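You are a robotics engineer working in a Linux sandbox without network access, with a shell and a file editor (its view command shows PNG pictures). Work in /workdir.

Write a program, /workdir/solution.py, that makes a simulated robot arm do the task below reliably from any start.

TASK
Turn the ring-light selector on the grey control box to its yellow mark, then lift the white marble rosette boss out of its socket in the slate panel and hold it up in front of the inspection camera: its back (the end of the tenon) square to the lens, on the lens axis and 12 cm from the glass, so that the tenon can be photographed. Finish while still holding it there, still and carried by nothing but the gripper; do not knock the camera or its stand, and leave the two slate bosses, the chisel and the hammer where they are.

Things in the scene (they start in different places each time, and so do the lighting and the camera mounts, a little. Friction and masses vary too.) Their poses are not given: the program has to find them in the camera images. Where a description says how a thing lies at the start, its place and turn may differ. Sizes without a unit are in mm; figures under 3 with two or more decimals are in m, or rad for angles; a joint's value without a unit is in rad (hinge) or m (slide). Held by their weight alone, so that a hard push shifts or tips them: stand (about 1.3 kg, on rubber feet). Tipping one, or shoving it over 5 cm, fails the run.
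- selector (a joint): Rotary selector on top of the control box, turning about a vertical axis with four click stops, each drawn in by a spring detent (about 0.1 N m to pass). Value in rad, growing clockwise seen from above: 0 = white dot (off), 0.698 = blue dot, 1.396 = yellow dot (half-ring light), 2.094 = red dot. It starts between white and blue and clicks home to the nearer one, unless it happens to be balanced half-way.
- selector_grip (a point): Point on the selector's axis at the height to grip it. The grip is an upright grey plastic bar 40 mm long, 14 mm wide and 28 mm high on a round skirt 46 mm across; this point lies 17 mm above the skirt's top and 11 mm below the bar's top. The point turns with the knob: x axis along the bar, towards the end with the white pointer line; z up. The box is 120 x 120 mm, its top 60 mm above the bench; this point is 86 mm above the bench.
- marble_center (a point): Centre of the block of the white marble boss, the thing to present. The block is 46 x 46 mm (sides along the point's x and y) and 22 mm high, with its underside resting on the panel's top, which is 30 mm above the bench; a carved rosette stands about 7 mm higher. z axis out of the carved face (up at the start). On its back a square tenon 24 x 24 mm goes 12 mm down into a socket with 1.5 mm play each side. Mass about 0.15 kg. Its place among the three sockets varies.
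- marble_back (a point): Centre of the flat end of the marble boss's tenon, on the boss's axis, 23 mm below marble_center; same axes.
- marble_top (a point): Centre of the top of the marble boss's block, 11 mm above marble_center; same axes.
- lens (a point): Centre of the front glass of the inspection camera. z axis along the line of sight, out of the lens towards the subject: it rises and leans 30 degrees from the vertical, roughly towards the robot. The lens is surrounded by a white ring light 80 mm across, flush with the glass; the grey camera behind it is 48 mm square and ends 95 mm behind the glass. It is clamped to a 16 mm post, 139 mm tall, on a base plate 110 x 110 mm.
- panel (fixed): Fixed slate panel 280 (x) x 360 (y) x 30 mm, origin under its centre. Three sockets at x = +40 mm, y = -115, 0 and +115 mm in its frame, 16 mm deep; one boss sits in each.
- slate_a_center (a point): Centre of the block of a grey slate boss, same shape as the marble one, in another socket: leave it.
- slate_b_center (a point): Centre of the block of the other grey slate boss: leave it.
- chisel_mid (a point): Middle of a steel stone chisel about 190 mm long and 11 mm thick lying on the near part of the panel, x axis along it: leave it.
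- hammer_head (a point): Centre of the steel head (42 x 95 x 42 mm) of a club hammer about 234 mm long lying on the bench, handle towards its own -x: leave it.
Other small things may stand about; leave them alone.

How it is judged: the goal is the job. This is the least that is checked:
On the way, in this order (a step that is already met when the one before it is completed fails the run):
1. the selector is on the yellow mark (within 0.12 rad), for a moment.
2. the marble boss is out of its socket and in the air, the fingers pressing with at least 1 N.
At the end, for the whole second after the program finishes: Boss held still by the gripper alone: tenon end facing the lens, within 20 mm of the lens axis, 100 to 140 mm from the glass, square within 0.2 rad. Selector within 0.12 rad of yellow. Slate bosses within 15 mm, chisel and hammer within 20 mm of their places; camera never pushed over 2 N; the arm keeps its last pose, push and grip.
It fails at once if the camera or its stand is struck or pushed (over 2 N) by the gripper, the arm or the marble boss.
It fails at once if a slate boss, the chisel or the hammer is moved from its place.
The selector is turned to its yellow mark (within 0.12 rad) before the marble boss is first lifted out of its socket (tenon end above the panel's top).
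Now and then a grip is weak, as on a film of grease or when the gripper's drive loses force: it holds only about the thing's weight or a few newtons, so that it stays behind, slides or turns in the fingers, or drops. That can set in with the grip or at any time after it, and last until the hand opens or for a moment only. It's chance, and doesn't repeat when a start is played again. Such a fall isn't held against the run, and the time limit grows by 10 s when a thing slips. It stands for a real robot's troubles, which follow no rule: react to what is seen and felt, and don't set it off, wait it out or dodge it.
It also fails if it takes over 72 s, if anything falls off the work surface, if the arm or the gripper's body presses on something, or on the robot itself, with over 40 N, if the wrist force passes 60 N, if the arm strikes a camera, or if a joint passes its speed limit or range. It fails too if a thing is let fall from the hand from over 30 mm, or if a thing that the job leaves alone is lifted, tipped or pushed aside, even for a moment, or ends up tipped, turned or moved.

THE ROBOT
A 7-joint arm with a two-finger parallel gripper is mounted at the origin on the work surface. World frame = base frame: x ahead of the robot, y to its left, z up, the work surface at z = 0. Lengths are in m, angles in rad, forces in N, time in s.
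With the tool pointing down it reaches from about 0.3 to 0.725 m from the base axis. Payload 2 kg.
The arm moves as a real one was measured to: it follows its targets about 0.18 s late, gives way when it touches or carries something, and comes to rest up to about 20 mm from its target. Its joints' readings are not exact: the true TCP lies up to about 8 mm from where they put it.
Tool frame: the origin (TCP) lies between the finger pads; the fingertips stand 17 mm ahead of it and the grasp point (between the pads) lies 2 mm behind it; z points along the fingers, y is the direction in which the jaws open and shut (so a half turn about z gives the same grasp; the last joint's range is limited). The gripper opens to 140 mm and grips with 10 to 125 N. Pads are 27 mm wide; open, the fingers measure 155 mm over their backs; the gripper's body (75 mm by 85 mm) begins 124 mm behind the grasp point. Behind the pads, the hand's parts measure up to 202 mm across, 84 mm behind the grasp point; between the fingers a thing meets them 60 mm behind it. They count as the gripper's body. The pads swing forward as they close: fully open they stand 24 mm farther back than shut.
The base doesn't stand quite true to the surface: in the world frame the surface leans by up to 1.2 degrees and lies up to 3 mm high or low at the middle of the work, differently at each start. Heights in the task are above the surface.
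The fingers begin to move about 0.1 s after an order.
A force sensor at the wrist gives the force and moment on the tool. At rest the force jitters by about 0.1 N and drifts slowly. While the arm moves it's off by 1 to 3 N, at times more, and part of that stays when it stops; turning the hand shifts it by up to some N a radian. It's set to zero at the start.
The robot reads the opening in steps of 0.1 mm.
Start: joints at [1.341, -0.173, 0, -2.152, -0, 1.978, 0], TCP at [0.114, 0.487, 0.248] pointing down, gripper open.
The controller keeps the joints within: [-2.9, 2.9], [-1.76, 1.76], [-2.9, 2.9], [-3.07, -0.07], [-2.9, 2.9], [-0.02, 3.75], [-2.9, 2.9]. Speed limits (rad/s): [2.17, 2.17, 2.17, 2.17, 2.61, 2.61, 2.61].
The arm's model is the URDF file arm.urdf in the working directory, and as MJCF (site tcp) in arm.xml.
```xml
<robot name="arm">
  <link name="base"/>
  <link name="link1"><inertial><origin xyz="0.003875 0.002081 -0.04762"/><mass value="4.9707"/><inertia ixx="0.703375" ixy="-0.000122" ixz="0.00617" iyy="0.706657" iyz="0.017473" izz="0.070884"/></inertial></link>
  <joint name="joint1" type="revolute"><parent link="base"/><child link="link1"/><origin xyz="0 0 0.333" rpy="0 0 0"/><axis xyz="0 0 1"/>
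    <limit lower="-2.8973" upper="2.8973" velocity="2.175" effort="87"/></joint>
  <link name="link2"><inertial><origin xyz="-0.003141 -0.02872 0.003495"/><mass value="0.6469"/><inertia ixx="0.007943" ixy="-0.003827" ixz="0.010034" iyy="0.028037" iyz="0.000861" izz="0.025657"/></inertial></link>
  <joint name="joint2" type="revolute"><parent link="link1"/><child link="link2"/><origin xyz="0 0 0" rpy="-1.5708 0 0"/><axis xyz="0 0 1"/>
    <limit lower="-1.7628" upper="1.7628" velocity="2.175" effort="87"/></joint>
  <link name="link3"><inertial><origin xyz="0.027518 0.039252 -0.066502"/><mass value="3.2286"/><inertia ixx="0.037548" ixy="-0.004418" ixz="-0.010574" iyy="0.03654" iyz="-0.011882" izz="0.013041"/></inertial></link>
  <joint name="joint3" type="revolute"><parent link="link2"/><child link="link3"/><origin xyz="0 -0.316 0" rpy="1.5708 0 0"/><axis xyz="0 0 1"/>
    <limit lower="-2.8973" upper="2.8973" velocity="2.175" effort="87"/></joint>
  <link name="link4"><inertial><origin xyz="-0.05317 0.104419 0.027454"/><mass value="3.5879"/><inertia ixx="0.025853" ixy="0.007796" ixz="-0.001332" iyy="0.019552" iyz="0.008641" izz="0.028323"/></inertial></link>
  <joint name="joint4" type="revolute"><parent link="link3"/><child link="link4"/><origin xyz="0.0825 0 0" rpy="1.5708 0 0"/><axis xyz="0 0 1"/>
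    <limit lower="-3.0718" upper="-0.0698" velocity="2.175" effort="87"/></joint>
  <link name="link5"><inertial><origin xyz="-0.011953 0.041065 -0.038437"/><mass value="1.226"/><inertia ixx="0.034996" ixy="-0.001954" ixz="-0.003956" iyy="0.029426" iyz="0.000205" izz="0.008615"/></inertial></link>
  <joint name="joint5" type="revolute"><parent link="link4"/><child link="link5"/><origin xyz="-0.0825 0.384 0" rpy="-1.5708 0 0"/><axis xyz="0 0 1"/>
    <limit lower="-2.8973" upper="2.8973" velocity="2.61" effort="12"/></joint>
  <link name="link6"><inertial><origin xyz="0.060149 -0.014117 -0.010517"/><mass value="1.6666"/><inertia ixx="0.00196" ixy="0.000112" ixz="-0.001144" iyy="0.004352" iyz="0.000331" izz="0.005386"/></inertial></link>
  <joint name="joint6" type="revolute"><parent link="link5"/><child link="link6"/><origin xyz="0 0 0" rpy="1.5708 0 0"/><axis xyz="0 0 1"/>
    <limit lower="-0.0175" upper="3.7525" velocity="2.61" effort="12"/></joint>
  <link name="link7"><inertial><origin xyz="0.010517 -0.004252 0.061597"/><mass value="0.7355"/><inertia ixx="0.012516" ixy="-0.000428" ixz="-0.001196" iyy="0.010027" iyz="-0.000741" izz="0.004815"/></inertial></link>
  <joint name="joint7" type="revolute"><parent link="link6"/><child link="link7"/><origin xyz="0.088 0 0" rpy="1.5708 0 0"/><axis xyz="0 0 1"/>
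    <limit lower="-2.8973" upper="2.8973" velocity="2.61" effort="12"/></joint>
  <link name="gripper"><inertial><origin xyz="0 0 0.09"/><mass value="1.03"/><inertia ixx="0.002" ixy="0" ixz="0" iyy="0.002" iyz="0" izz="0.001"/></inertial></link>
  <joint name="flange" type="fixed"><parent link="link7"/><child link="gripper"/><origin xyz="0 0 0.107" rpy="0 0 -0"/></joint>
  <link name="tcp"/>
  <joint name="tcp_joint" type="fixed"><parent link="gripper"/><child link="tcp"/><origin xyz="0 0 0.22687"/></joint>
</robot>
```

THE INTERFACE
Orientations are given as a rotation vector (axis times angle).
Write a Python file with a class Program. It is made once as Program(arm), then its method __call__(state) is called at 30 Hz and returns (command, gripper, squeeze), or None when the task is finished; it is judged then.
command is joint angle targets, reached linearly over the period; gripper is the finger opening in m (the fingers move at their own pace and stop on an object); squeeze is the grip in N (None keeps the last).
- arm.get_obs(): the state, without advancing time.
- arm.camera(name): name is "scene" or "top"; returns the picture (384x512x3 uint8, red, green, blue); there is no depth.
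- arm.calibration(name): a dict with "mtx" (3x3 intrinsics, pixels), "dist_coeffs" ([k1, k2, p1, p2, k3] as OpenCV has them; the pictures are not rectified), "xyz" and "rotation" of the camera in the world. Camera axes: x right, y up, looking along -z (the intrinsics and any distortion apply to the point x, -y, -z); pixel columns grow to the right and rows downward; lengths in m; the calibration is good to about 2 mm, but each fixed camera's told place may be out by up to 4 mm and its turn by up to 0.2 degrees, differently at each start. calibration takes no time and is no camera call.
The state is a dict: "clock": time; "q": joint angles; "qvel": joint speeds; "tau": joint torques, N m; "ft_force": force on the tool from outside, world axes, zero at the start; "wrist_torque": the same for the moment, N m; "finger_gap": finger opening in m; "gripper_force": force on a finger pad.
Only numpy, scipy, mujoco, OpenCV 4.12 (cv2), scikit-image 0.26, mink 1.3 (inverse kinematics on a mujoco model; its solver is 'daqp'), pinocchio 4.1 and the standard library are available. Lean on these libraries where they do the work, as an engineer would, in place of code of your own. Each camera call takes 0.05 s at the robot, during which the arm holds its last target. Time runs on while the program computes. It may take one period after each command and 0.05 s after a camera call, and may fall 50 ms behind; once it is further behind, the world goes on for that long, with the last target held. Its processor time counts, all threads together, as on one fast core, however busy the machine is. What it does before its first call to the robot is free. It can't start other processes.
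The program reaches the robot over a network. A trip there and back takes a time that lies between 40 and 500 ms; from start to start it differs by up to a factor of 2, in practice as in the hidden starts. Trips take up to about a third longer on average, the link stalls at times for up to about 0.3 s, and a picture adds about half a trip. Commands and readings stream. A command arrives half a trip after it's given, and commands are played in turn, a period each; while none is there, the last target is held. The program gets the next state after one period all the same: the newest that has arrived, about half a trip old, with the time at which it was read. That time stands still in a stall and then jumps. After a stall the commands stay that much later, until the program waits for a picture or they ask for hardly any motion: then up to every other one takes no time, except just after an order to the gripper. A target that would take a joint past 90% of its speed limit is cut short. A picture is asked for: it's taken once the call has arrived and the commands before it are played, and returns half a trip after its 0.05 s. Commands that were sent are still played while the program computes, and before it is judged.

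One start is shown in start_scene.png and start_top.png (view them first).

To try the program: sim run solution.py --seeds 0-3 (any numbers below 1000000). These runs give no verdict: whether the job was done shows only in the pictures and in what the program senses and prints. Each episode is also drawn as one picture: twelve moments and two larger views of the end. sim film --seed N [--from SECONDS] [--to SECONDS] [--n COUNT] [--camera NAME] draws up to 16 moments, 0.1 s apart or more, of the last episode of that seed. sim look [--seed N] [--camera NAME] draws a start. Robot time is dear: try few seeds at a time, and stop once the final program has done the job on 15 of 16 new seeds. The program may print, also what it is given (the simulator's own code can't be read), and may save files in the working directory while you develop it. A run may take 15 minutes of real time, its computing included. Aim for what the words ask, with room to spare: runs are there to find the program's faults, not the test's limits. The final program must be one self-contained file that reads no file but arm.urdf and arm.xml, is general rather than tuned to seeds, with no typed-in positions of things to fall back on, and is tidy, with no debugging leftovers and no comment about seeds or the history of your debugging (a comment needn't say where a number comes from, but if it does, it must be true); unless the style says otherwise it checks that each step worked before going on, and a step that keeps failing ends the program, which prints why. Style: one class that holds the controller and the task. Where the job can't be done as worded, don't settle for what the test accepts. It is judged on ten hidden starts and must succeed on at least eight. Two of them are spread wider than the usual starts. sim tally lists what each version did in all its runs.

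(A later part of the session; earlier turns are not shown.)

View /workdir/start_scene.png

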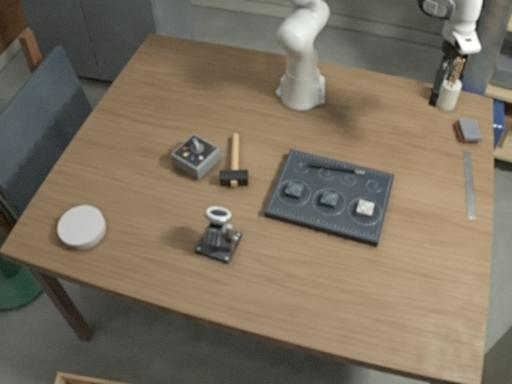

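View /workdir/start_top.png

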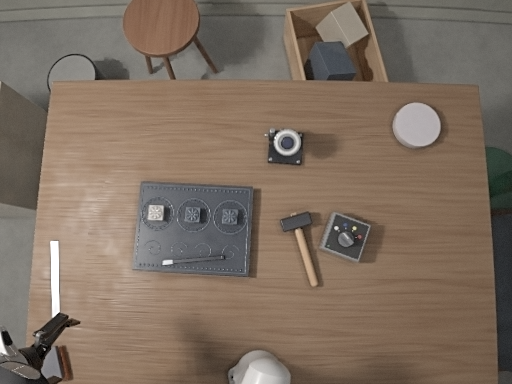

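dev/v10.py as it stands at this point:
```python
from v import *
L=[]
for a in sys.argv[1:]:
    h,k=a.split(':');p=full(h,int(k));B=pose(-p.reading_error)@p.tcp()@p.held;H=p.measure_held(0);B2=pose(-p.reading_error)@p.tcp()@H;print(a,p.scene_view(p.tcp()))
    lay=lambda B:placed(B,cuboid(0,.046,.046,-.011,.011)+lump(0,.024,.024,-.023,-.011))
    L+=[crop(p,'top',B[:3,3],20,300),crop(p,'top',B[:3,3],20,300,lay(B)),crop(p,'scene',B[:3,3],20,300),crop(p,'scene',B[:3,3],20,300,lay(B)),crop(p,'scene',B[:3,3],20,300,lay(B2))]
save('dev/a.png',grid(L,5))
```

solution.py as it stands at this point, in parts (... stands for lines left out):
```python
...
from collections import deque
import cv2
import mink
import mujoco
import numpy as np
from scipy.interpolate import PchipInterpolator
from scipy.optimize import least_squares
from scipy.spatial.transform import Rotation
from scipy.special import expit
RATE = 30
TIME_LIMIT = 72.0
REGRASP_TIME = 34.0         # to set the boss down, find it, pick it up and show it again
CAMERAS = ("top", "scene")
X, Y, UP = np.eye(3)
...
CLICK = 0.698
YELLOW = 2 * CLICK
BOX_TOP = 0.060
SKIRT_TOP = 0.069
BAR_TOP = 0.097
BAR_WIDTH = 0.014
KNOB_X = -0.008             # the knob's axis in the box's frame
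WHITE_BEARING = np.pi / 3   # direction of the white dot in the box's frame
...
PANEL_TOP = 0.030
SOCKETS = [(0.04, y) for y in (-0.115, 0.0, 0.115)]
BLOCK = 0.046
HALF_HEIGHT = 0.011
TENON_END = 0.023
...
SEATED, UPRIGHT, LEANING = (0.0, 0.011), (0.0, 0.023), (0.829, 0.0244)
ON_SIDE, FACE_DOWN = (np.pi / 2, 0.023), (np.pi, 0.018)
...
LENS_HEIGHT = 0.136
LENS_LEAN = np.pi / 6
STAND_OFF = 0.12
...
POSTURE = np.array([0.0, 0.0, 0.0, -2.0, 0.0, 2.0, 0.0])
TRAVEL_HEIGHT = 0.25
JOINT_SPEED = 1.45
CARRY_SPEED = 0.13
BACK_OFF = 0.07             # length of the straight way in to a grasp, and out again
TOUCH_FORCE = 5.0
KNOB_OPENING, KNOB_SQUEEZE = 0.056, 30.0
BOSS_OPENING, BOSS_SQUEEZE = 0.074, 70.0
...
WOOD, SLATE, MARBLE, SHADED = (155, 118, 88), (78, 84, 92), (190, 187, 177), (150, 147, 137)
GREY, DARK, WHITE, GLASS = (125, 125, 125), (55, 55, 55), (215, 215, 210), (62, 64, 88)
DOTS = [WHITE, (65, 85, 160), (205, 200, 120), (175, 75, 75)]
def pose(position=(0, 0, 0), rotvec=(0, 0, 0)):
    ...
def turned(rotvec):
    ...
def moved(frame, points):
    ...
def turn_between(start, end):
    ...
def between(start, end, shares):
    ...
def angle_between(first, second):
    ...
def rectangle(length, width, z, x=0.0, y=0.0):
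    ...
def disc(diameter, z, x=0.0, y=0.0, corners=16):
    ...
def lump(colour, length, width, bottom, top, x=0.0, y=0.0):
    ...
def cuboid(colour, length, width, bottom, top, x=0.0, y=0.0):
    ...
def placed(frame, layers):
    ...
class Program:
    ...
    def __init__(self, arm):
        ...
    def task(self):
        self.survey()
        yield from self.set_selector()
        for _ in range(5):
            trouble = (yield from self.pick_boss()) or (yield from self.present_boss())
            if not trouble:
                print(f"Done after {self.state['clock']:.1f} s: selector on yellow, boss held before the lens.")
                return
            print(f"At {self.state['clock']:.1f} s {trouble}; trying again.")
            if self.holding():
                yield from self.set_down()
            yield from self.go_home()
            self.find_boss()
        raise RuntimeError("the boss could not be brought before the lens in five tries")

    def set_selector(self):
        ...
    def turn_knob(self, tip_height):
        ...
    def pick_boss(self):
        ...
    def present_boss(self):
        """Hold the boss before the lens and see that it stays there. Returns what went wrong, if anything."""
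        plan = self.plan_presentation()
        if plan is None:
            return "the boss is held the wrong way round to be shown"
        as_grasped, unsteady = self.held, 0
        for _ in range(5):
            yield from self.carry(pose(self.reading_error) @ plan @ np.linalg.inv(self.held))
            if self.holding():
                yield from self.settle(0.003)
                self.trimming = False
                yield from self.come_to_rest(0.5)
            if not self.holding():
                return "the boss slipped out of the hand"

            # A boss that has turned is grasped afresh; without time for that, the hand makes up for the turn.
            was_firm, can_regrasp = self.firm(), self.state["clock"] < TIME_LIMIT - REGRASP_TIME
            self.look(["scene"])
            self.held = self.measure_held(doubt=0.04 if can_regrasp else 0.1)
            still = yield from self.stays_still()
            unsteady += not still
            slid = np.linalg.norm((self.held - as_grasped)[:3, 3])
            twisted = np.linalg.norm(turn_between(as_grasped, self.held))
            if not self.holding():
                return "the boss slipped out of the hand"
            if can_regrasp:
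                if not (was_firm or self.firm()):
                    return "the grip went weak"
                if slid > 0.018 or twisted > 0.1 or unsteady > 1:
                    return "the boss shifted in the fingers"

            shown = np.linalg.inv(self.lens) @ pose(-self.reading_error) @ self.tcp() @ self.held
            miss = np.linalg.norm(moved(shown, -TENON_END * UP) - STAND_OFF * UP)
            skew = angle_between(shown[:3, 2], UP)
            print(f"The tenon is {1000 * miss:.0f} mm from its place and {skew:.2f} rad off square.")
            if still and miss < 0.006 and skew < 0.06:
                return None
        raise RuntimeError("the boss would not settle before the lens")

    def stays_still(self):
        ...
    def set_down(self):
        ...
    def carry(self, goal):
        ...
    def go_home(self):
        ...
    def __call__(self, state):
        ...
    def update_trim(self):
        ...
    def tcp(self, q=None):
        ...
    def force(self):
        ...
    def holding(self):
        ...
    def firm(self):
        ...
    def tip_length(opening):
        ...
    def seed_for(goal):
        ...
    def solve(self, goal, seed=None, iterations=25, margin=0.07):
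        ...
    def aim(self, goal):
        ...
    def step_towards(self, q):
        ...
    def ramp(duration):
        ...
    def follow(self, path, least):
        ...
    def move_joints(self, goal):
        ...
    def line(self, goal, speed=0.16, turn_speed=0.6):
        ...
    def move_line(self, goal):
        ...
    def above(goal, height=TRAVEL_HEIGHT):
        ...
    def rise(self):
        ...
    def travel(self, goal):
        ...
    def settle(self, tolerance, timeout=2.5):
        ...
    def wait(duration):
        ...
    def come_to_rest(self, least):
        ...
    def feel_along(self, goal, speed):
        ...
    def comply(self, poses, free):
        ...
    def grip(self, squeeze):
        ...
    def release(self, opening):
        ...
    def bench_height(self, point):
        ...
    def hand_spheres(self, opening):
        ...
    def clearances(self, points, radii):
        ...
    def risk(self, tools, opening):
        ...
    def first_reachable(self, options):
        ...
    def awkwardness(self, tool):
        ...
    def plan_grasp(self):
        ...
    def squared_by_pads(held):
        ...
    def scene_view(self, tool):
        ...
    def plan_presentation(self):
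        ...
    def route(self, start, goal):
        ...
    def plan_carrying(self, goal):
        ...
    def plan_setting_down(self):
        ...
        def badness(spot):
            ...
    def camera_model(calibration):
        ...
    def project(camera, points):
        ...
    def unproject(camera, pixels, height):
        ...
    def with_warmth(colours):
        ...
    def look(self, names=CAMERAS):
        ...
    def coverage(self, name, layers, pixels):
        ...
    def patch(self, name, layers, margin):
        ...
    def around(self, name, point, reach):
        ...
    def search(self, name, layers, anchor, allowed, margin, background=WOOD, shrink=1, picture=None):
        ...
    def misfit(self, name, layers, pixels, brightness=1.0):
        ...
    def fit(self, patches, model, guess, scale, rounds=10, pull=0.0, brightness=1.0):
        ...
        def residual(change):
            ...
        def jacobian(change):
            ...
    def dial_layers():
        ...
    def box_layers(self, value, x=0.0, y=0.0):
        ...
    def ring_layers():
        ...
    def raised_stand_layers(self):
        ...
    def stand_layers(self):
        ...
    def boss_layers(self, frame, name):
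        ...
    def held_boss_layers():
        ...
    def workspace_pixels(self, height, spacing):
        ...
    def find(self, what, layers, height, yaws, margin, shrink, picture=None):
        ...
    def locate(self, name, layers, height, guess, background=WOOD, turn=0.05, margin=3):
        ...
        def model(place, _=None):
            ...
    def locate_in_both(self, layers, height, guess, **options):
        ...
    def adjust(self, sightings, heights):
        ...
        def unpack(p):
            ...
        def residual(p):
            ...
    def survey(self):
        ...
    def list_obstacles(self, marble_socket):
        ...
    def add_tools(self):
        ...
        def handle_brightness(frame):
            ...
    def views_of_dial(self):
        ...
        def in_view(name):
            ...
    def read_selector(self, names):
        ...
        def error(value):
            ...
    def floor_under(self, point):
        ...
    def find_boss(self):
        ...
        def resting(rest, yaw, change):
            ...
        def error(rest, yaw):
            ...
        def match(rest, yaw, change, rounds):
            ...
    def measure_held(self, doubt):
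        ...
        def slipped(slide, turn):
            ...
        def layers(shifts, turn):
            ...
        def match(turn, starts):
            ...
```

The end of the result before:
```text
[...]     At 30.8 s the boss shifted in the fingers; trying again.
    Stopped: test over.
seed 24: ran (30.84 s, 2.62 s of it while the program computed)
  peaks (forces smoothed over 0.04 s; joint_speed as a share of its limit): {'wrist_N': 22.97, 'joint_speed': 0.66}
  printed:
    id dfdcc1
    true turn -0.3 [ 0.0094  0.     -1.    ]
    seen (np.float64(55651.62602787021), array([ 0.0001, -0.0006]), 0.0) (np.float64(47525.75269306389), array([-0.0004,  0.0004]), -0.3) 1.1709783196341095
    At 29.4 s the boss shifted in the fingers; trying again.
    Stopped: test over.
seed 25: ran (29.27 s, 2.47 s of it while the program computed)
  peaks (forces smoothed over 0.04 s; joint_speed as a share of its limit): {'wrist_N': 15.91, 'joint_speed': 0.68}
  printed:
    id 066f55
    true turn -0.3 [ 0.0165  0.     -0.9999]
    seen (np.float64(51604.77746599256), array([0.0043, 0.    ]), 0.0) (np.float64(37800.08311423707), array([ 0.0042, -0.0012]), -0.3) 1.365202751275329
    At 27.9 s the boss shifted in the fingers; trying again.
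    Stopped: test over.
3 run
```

```bash
cd /workdir; md5sum solution.py; sim run solution.py --seeds 200-203 | grep -v drawn; sim run solution.py --seeds 204-207 | grep -v drawn
```

```text
daf7439abe00d0e490ccf3778427b394  solution.py
seed 200: ran (66.17 s, 4.54 s of it while the program computed)
  peaks (forces smoothed over 0.04 s; joint_speed as a share of its limit): {'wrist_N': 12.29, 'joint_speed': 0.68}
  printed:
    At 28.6 s the boss shifted in the fingers; trying again.
    The tenon is 8 mm from its place and 0.00 rad off square.
    The tenon is 2 mm from its place and 0.00 rad off square.
    Done after 64.8 s: selector on yellow, boss held before the lens.
seed 201: ran (28.24 s, 2.28 s of it while the program computed)
  peaks (forces smoothed over 0.04 s; joint_speed as a share of its limit): {'wrist_N': 11.64, 'joint_speed': 0.68}
  printed:
    The tenon is 4 mm from its place and 0.01 rad off square.
    Done after 26.8 s: selector on yellow, boss held before the lens.
seed 202: ran (36.1 s, 2.48 s of it while the program computed)
  peaks (forces smoothed over 0.04 s; joint_speed as a share of its limit): {'wrist_N': 12.65, 'joint_speed': 0.7}
  printed:
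    The tenon is 14 mm from its place and 0.01 rad off square.
    The tenon is 3 mm from its place and 0.00 rad off square.
    Done after 34.7 s: selector on yellow, boss held before the lens.
seed 203: ran (31.17 s, 2.26 s of it while the program computed)
  peaks (forces smoothed over 0.04 s; joint_speed as a share of its limit): {'wrist_N': 12.25, 'joint_speed': 0.74}
  printed:
    The tenon is 5 mm from its place and 0.00 rad off square.
    Done after 29.8 s: selector on yellow, boss held before the lens.
4 run
seed 204: ran (29.67 s, 2.51 s of it while the program computed)
  peaks (forces smoothed over 0.04 s; joint_speed as a share of its limit): {'wrist_N': 11.22, 'joint_speed': 0.68}
  printed:
    The tenon is 2 mm from its place and 0.00 rad off square.
    Done after 28.3 s: selector on yellow, boss held before the lens.
seed 205: ran (30.57 s, 2.6 s of it while the program computed)
  peaks (forces smoothed over 0.04 s; joint_speed as a share of its limit): {'wrist_N': 15.78, 'joint_speed': 0.68}
  printed:
    The tenon is 7 mm from its place and 0.00 rad off square.
    The tenon is 3 mm from its place and 0.00 rad off square.
    Done after 29.2 s: selector on yellow, boss held before the lens.
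seed 206: ran (28.74 s, 2.34 s of it while the program computed)
  peaks (forces smoothed over 0.04 s; joint_speed as a share of its limit): {'wrist_N': 10.9, 'joint_speed': 0.68}
  printed:
    The tenon is 4 mm from its place and 0.00 rad off square.
    Done after 27.3 s: selector on yellow, boss held before the lens.
seed 207: ran (30.14 s, 2.49 s of it while the program computed)
  peaks (forces smoothed over 0.04 s; joint_speed as a share of its limit): {'wrist_N': 9.99, 'joint_speed': 0.68}
  printed:
    The tenon is 10 mm from its place and 0.00 rad off square.
    The tenon is 2 mm from its place and 0.00 rad off square.
    Done after 28.7 s: selector on yellow, boss held before the lens.
4 run
```

```bash
cd /workdir; cat > dev/ends.py <<'E'
import cv2,glob,sys,numpy as np
L=[]
for s in sys.argv[1:]:
    f=sorted(glob.glob(f'/workdir/pics/film_*_{s}.png'),key=lambda f:int(f.split('_')[1]))[-1];im=cv2.imread(f)[675:]
    a=cv2.resize(im[90:310,130:520],None,fx=1.27,fy=1.27,interpolation=cv2.INTER_CUBIC)[:278,:494];b=cv2.resize(im[130:350,710:1100],None,fx=1.27,fy=1.27,interpolation=cv2.INTER_CUBIC)[:278,:494]
    t=np.hstack([a,b]);cv2.putText(t,s,(5,20),0,.7,(0,255,255),2);L.append(t)
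cv2.imwrite('/workdir/dev/a.png',np.vstack([np.hstack(L[i:i+2]) for i in range(0,len(L),2)]))
E
python dev/ends.py 200 201 202 203 204 205 206 207; sim film --seed 200 --from 26.5 --to 29 --n 2; sim film --seed 202 --from 28 --to 35 --n 2
```

View /workdir/dev/a.png

```text
picture: /workdir/pics/part_4_200.png
picture: /workdir/pics/part_5_202.png
```

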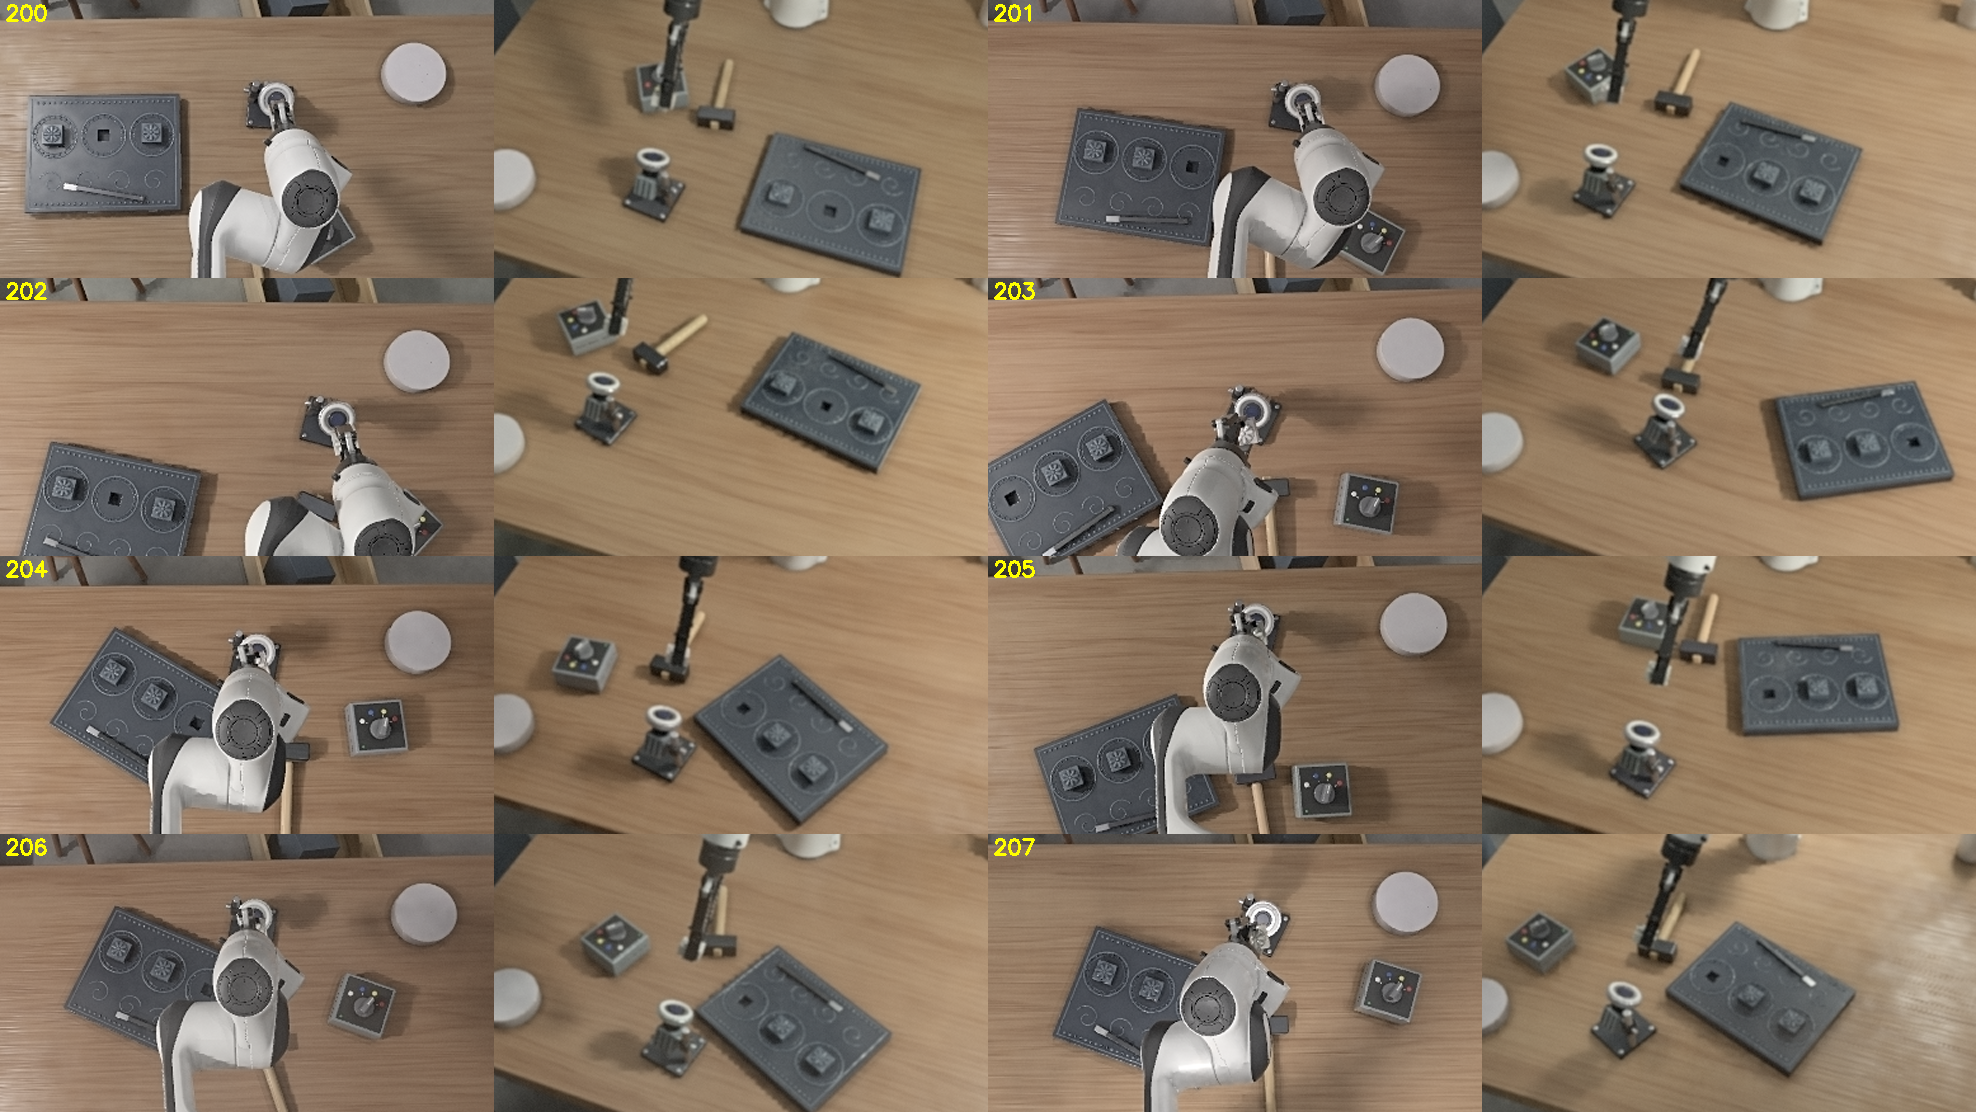

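```bash
cd /workdir; python - <<'E'
s=open('/workdir/dev/logged.py').read()
s=s.replace("            if self.holding():\n                yield from self.set_down()","            return\n            if self.holding():\n                yield from self.set_down()")
open('/workdir/dev/logged.py','w').write(s)
E
(sim run dev/logged.py --seeds 200; sim run dev/logged.py --seeds 202) | grep -v drawn | tee dev/out.txt; cd dev; sed -i 's/p.measure_held(0)/p.measure_held(.04)/' v10.py;  python v10.py $(grep ' id ' out.txt | awk '{print $2":2",$2":-1"}')
```

View /workdir/dev/a.png

```text
seed 200: ran (30.09 s, 2.48 s of it while the program computed)
  peaks (forces smoothed over 0.04 s; joint_speed as a share of its limit): {'wrist_N': 11.82, 'joint_speed': 0.68}
  printed:
    id 611ffe
    seen (np.float64(16583.380640342773), array([ 0.0068, -0.0056]), 0.0) (np.float64(15411.504608504947), array([ 0.0076, -0.0049]), 0.15) 1.076039041067484
    At 28.7 s the boss shifted in the fingers; trying again.
1 run
seed 202: ran (36.64 s, 2.69 s of it while the program computed)
  peaks (forces smoothed over 0.04 s; joint_speed as a share of its limit): {'wrist_N': 12.39, 'joint_speed': 0.7}
  printed:
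    id 13b0ba
    seen (np.float64(31936.803935934488), array([ 0.0033, -0.0011]), 0.0) (np.float64(33455.596542912586), array([0.0032, 0.0003]), -0.15) 0.954602734253147
    The tenon is 13 mm from its place and 0.01 rad off square.
    seen (np.float64(28606.688160115777), array([0.0005, 0.0001]), 0.0) (np.float64(30358.871547328898), array([0.0004, 0.0003]), -0.15) 0.942284304458369
    The tenon is 3 mm from its place and 0.01 rad off square.
    Done after 35.2 s: selector on yellow, boss held before the lens.
1 run
611ffe:2 [-0.067  -0.9163 -0.395 ]
611ffe:-1 [-0.0671 -0.9162 -0.395 ]
13b0ba:2 [-0.0653 -0.926  -0.3718]
13b0ba:-1 [-0.0528 -0.9247 -0.3771]
```

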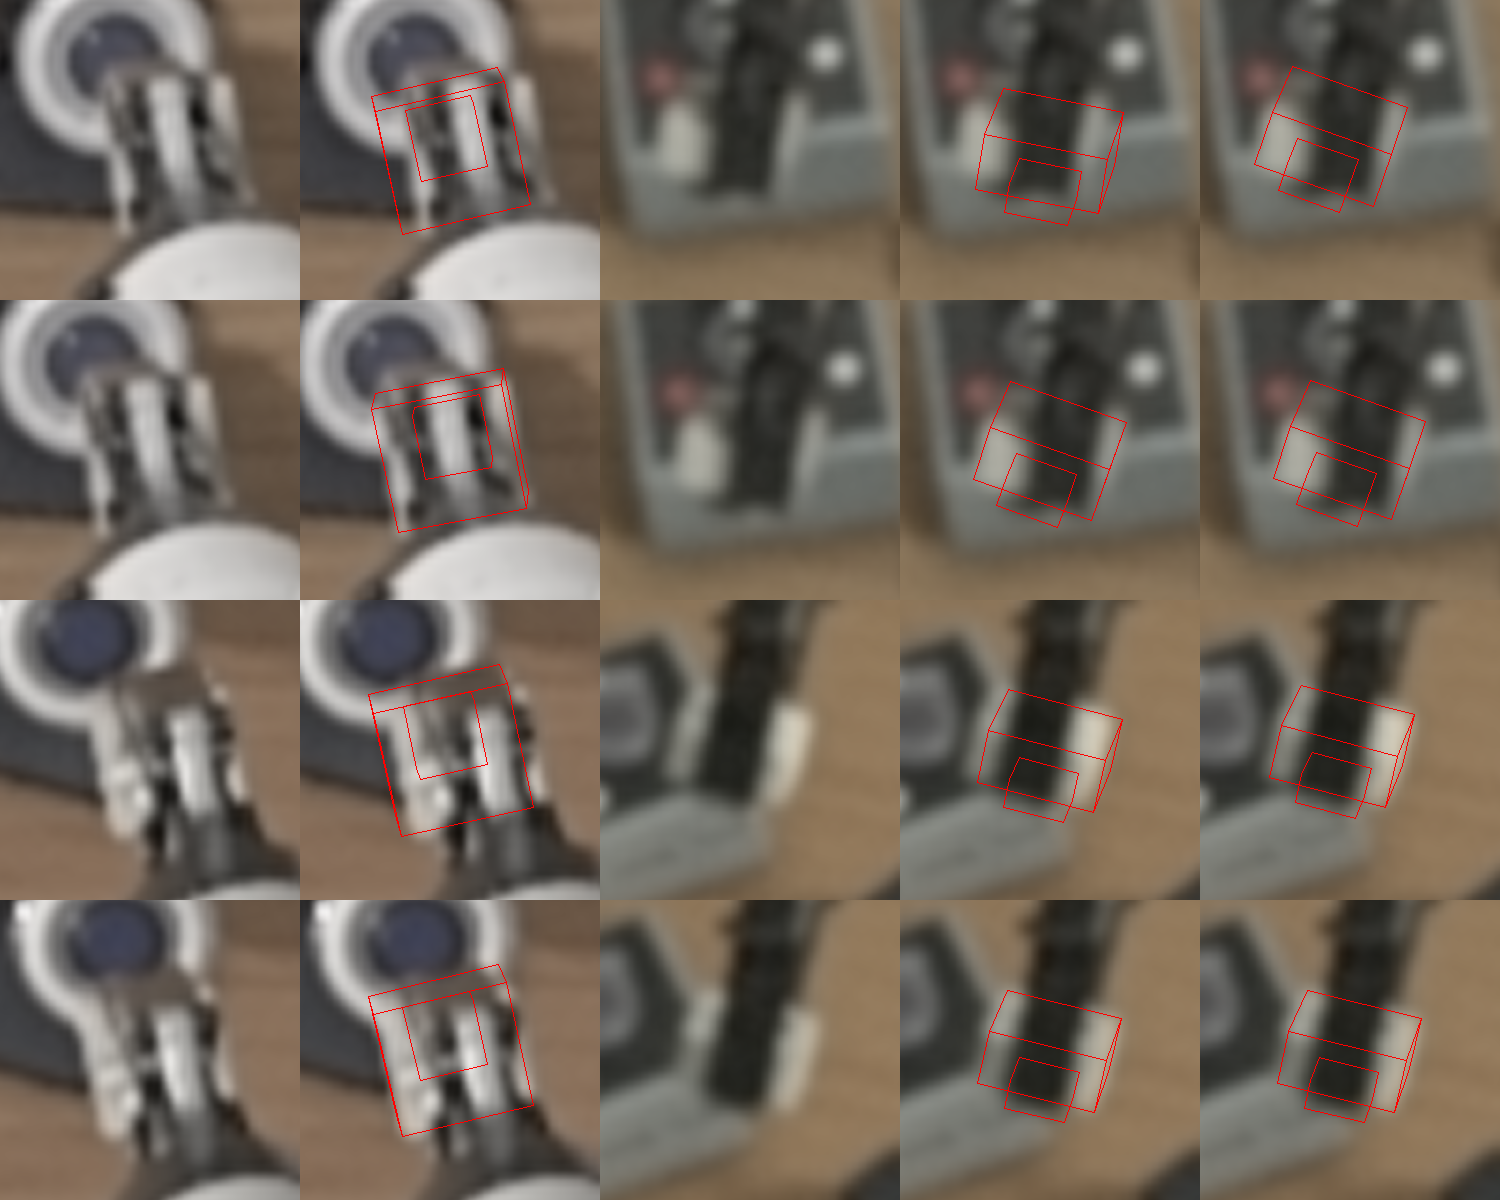

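```bash
cd /workdir; md5sum solution.py; sim run solution.py --seeds 208-211 | grep -v drawn; sim run solution.py --seeds 212-215 | grep -v drawn; python dev/ends.py 208 209 210 211 212 213 214 215
```

View /workdir/dev/a.png

```text
daf7439abe00d0e490ccf3778427b394  solution.py
seed 208: ran (30.83 s, 2.47 s of it while the program computed)
  peaks (forces smoothed over 0.04 s; joint_speed as a share of its limit): {'wrist_N': 11.54, 'joint_speed': 0.66}
  printed:
    The tenon is 5 mm from its place and 0.00 rad off square.
    Done after 29.4 s: selector on yellow, boss held before the lens.
seed 209: ran (27.62 s, 2.33 s of it while the program computed)
  peaks (forces smoothed over 0.04 s; joint_speed as a share of its limit): {'wrist_N': 13.23, 'joint_speed': 0.67}
  printed:
    The tenon is 6 mm from its place and 0.00 rad off square.
    Done after 26.2 s: selector on yellow, boss held before the lens.
seed 210: ran (31.36 s, 2.34 s of it while the program computed)
  peaks (forces smoothed over 0.04 s; joint_speed as a share of its limit): {'wrist_N': 12.61, 'joint_speed': 0.74}
  printed:
    The tenon is 6 mm from its place and 0.00 rad off square.
    Done after 29.8 s: selector on yellow, boss held before the lens.
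seed 211: ran (31.42 s, 2.59 s of it while the program computed)
  peaks (forces smoothed over 0.04 s; joint_speed as a share of its limit): {'wrist_N': 10.27, 'joint_speed': 0.68}
  printed:
    The tenon is 7 mm from its place and 0.01 rad off square.
    The tenon is 3 mm from its place and 0.00 rad off square.
    Done after 30.0 s: selector on yellow, boss held before the lens.
4 run
seed 212: ran (27.17 s, 2.48 s of it while the program computed)
  peaks (forces smoothed over 0.04 s; joint_speed as a share of its limit): {'wrist_N': 15.58, 'joint_speed': 0.69}
  printed:
    The tenon is 4 mm from its place and 0.00 rad off square.
    Done after 25.8 s: selector on yellow, boss held before the lens.
seed 213: ran (33.29 s, 2.66 s of it while the program computed)
  peaks (forces smoothed over 0.04 s; joint_speed as a share of its limit): {'wrist_N': 11.69, 'joint_speed': 0.72}
  printed:
    The tenon is 8 mm from its place and 0.00 rad off square.
    The tenon is 2 mm from its place and 0.00 rad off square.
    Done after 31.9 s: selector on yellow, boss held before the lens.
seed 214: ran (31.82 s, 2.57 s of it while the program computed)
  peaks (forces smoothed over 0.04 s; joint_speed as a share of its limit): {'wrist_N': 11.26, 'joint_speed': 0.68}
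  printed:
    The tenon is 9 mm from its place and 0.00 rad off square.
    The tenon is 2 mm from its place and 0.00 rad off square.
    Done after 30.4 s: selector on yellow, boss held before the lens.
seed 215: ran (30.03 s, 2.36 s of it while the program computed)
  peaks (forces smoothed over 0.04 s; joint_speed as a share of its limit): {'wrist_N': 11.67, 'joint_speed': 0.68}
  printed:
    The tenon is 1 mm from its place and 0.00 rad off square.
    Done after 28.6 s: selector on yellow, boss held before the lens.
4 run
```

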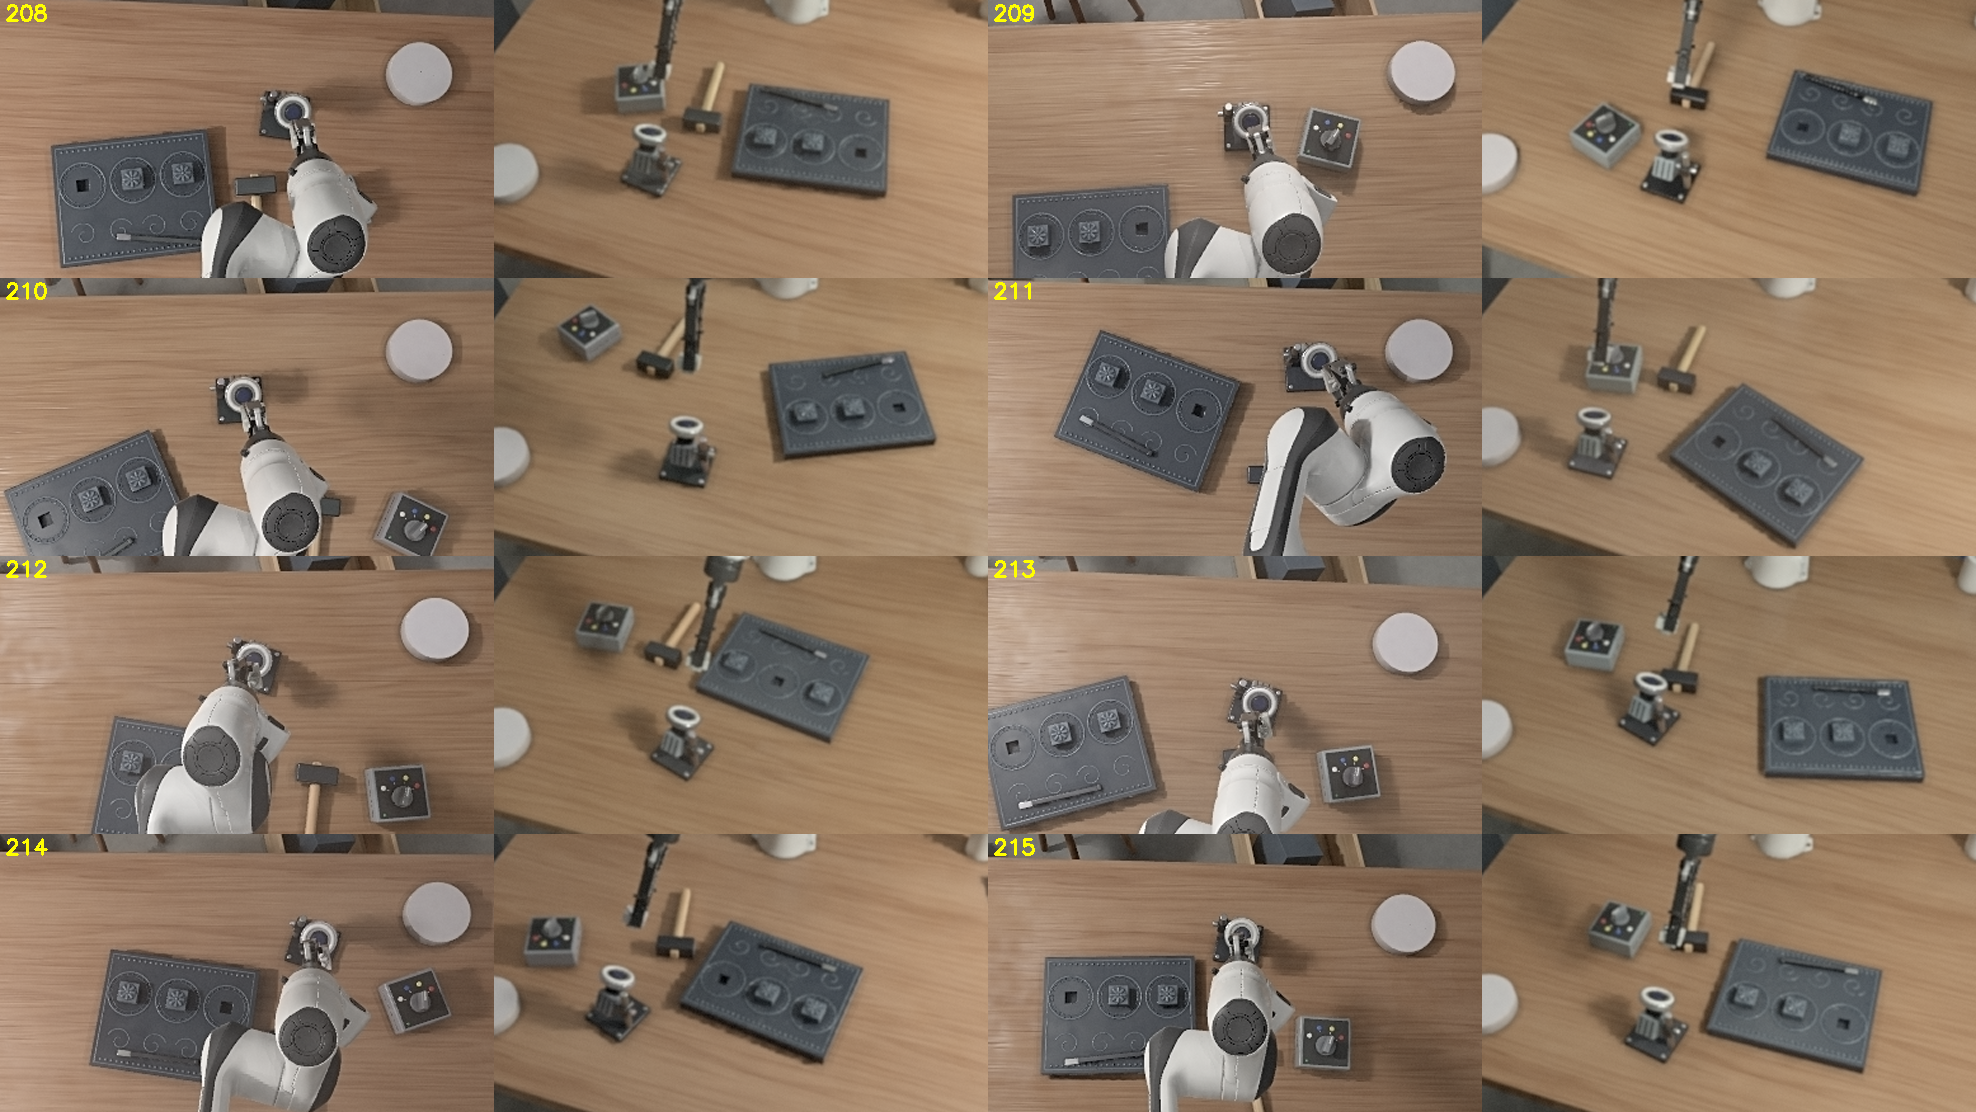

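```bash
cd /workdir; md5sum solution.py; grep -n -i -E "dbg|seed [0-9]|debug|pickle|open\(|TODO" solution.py; grep -n "print(" solution.py; grep -c "^class " solution.py; sim tally
```

```text
daf7439abe00d0e490ccf3778427b394  solution.py
160:                print(f"Done after {self.state['clock']:.1f} s: selector on yellow, boss held before the lens.")
162:            print(f"At {self.state['clock']:.1f} s {trouble}; trying again.")
185:            print(f"The selector stands at {self.selector:.2f} rad; trying again.")
286:            print(f"The tenon is {1000 * miss:.0f} mm from its place and {skew:.2f} rad off square.")
341:            print(f"Stopped: {reason}.")
1
versions 1-3: 16 runs
version 4, dev/dropping.py: 2 runs, on seeds 3-4; peak wrist force 11 N, highest fall 145 mm, largest shift of a thing to be left alone 0 mm
version 5, dev/logged.py: 6 runs, on seeds 5-10; peak wrist force 13 N, highest fall 0 mm, largest shift of a thing to be left alone 0 mm
version 6, dev/logged.py: 5 runs, on seeds 11-15; peak wrist force 11 N, highest fall 0 mm, largest shift of a thing to be left alone 0 mm
version 7, dev/dropping.py: 3 runs, on seeds 16-18; peak wrist force 12 N, highest fall 102 mm, largest shift of a thing to be left alone 1 mm
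version 8, dev/dropping.py: 3 runs, on seeds 17-19; peak wrist force 14 N, highest fall 99 mm, largest shift of a thing to be left alone 0 mm
version 9, dev/fault_knob_socket.py: 1 runs, on seeds 20; peak wrist force 10 N, highest fall 0 mm, largest shift of a thing to be left alone 0 mm
version 10, dev/fault_weak.py: 2 runs, on seeds 21-22; peak wrist force 11 N, highest fall 0 mm, largest shift of a thing to be left alone 0 mm
version 11, solution.py: 8 runs, on seeds 100-107; peak wrist force 15 N, highest fall 0 mm, largest shift of a thing to be left alone 0 mm
version 12, dev/logged.py: 3 runs, on seeds 101,103,105; peak wrist force 13 N, highest fall 0 mm, largest shift of a thing to be left alone 0 mm
version 13, dev/fault_turn.py: 3 runs, on seeds 23-25; peak wrist force 23 N, highest fall 0 mm, largest shift of a thing to be left alone 0 mm
version 14, solution.py as it stands: 16 runs, on seeds 200-215; peak wrist force 16 N, highest fall 0 mm, largest shift of a thing to be left alone 0 mm
version 15, dev/logged.py: 2 runs, on seeds 200,202; peak wrist force 12 N, highest fall 0 mm, largest shift of a thing to be left alone 0 mm
```

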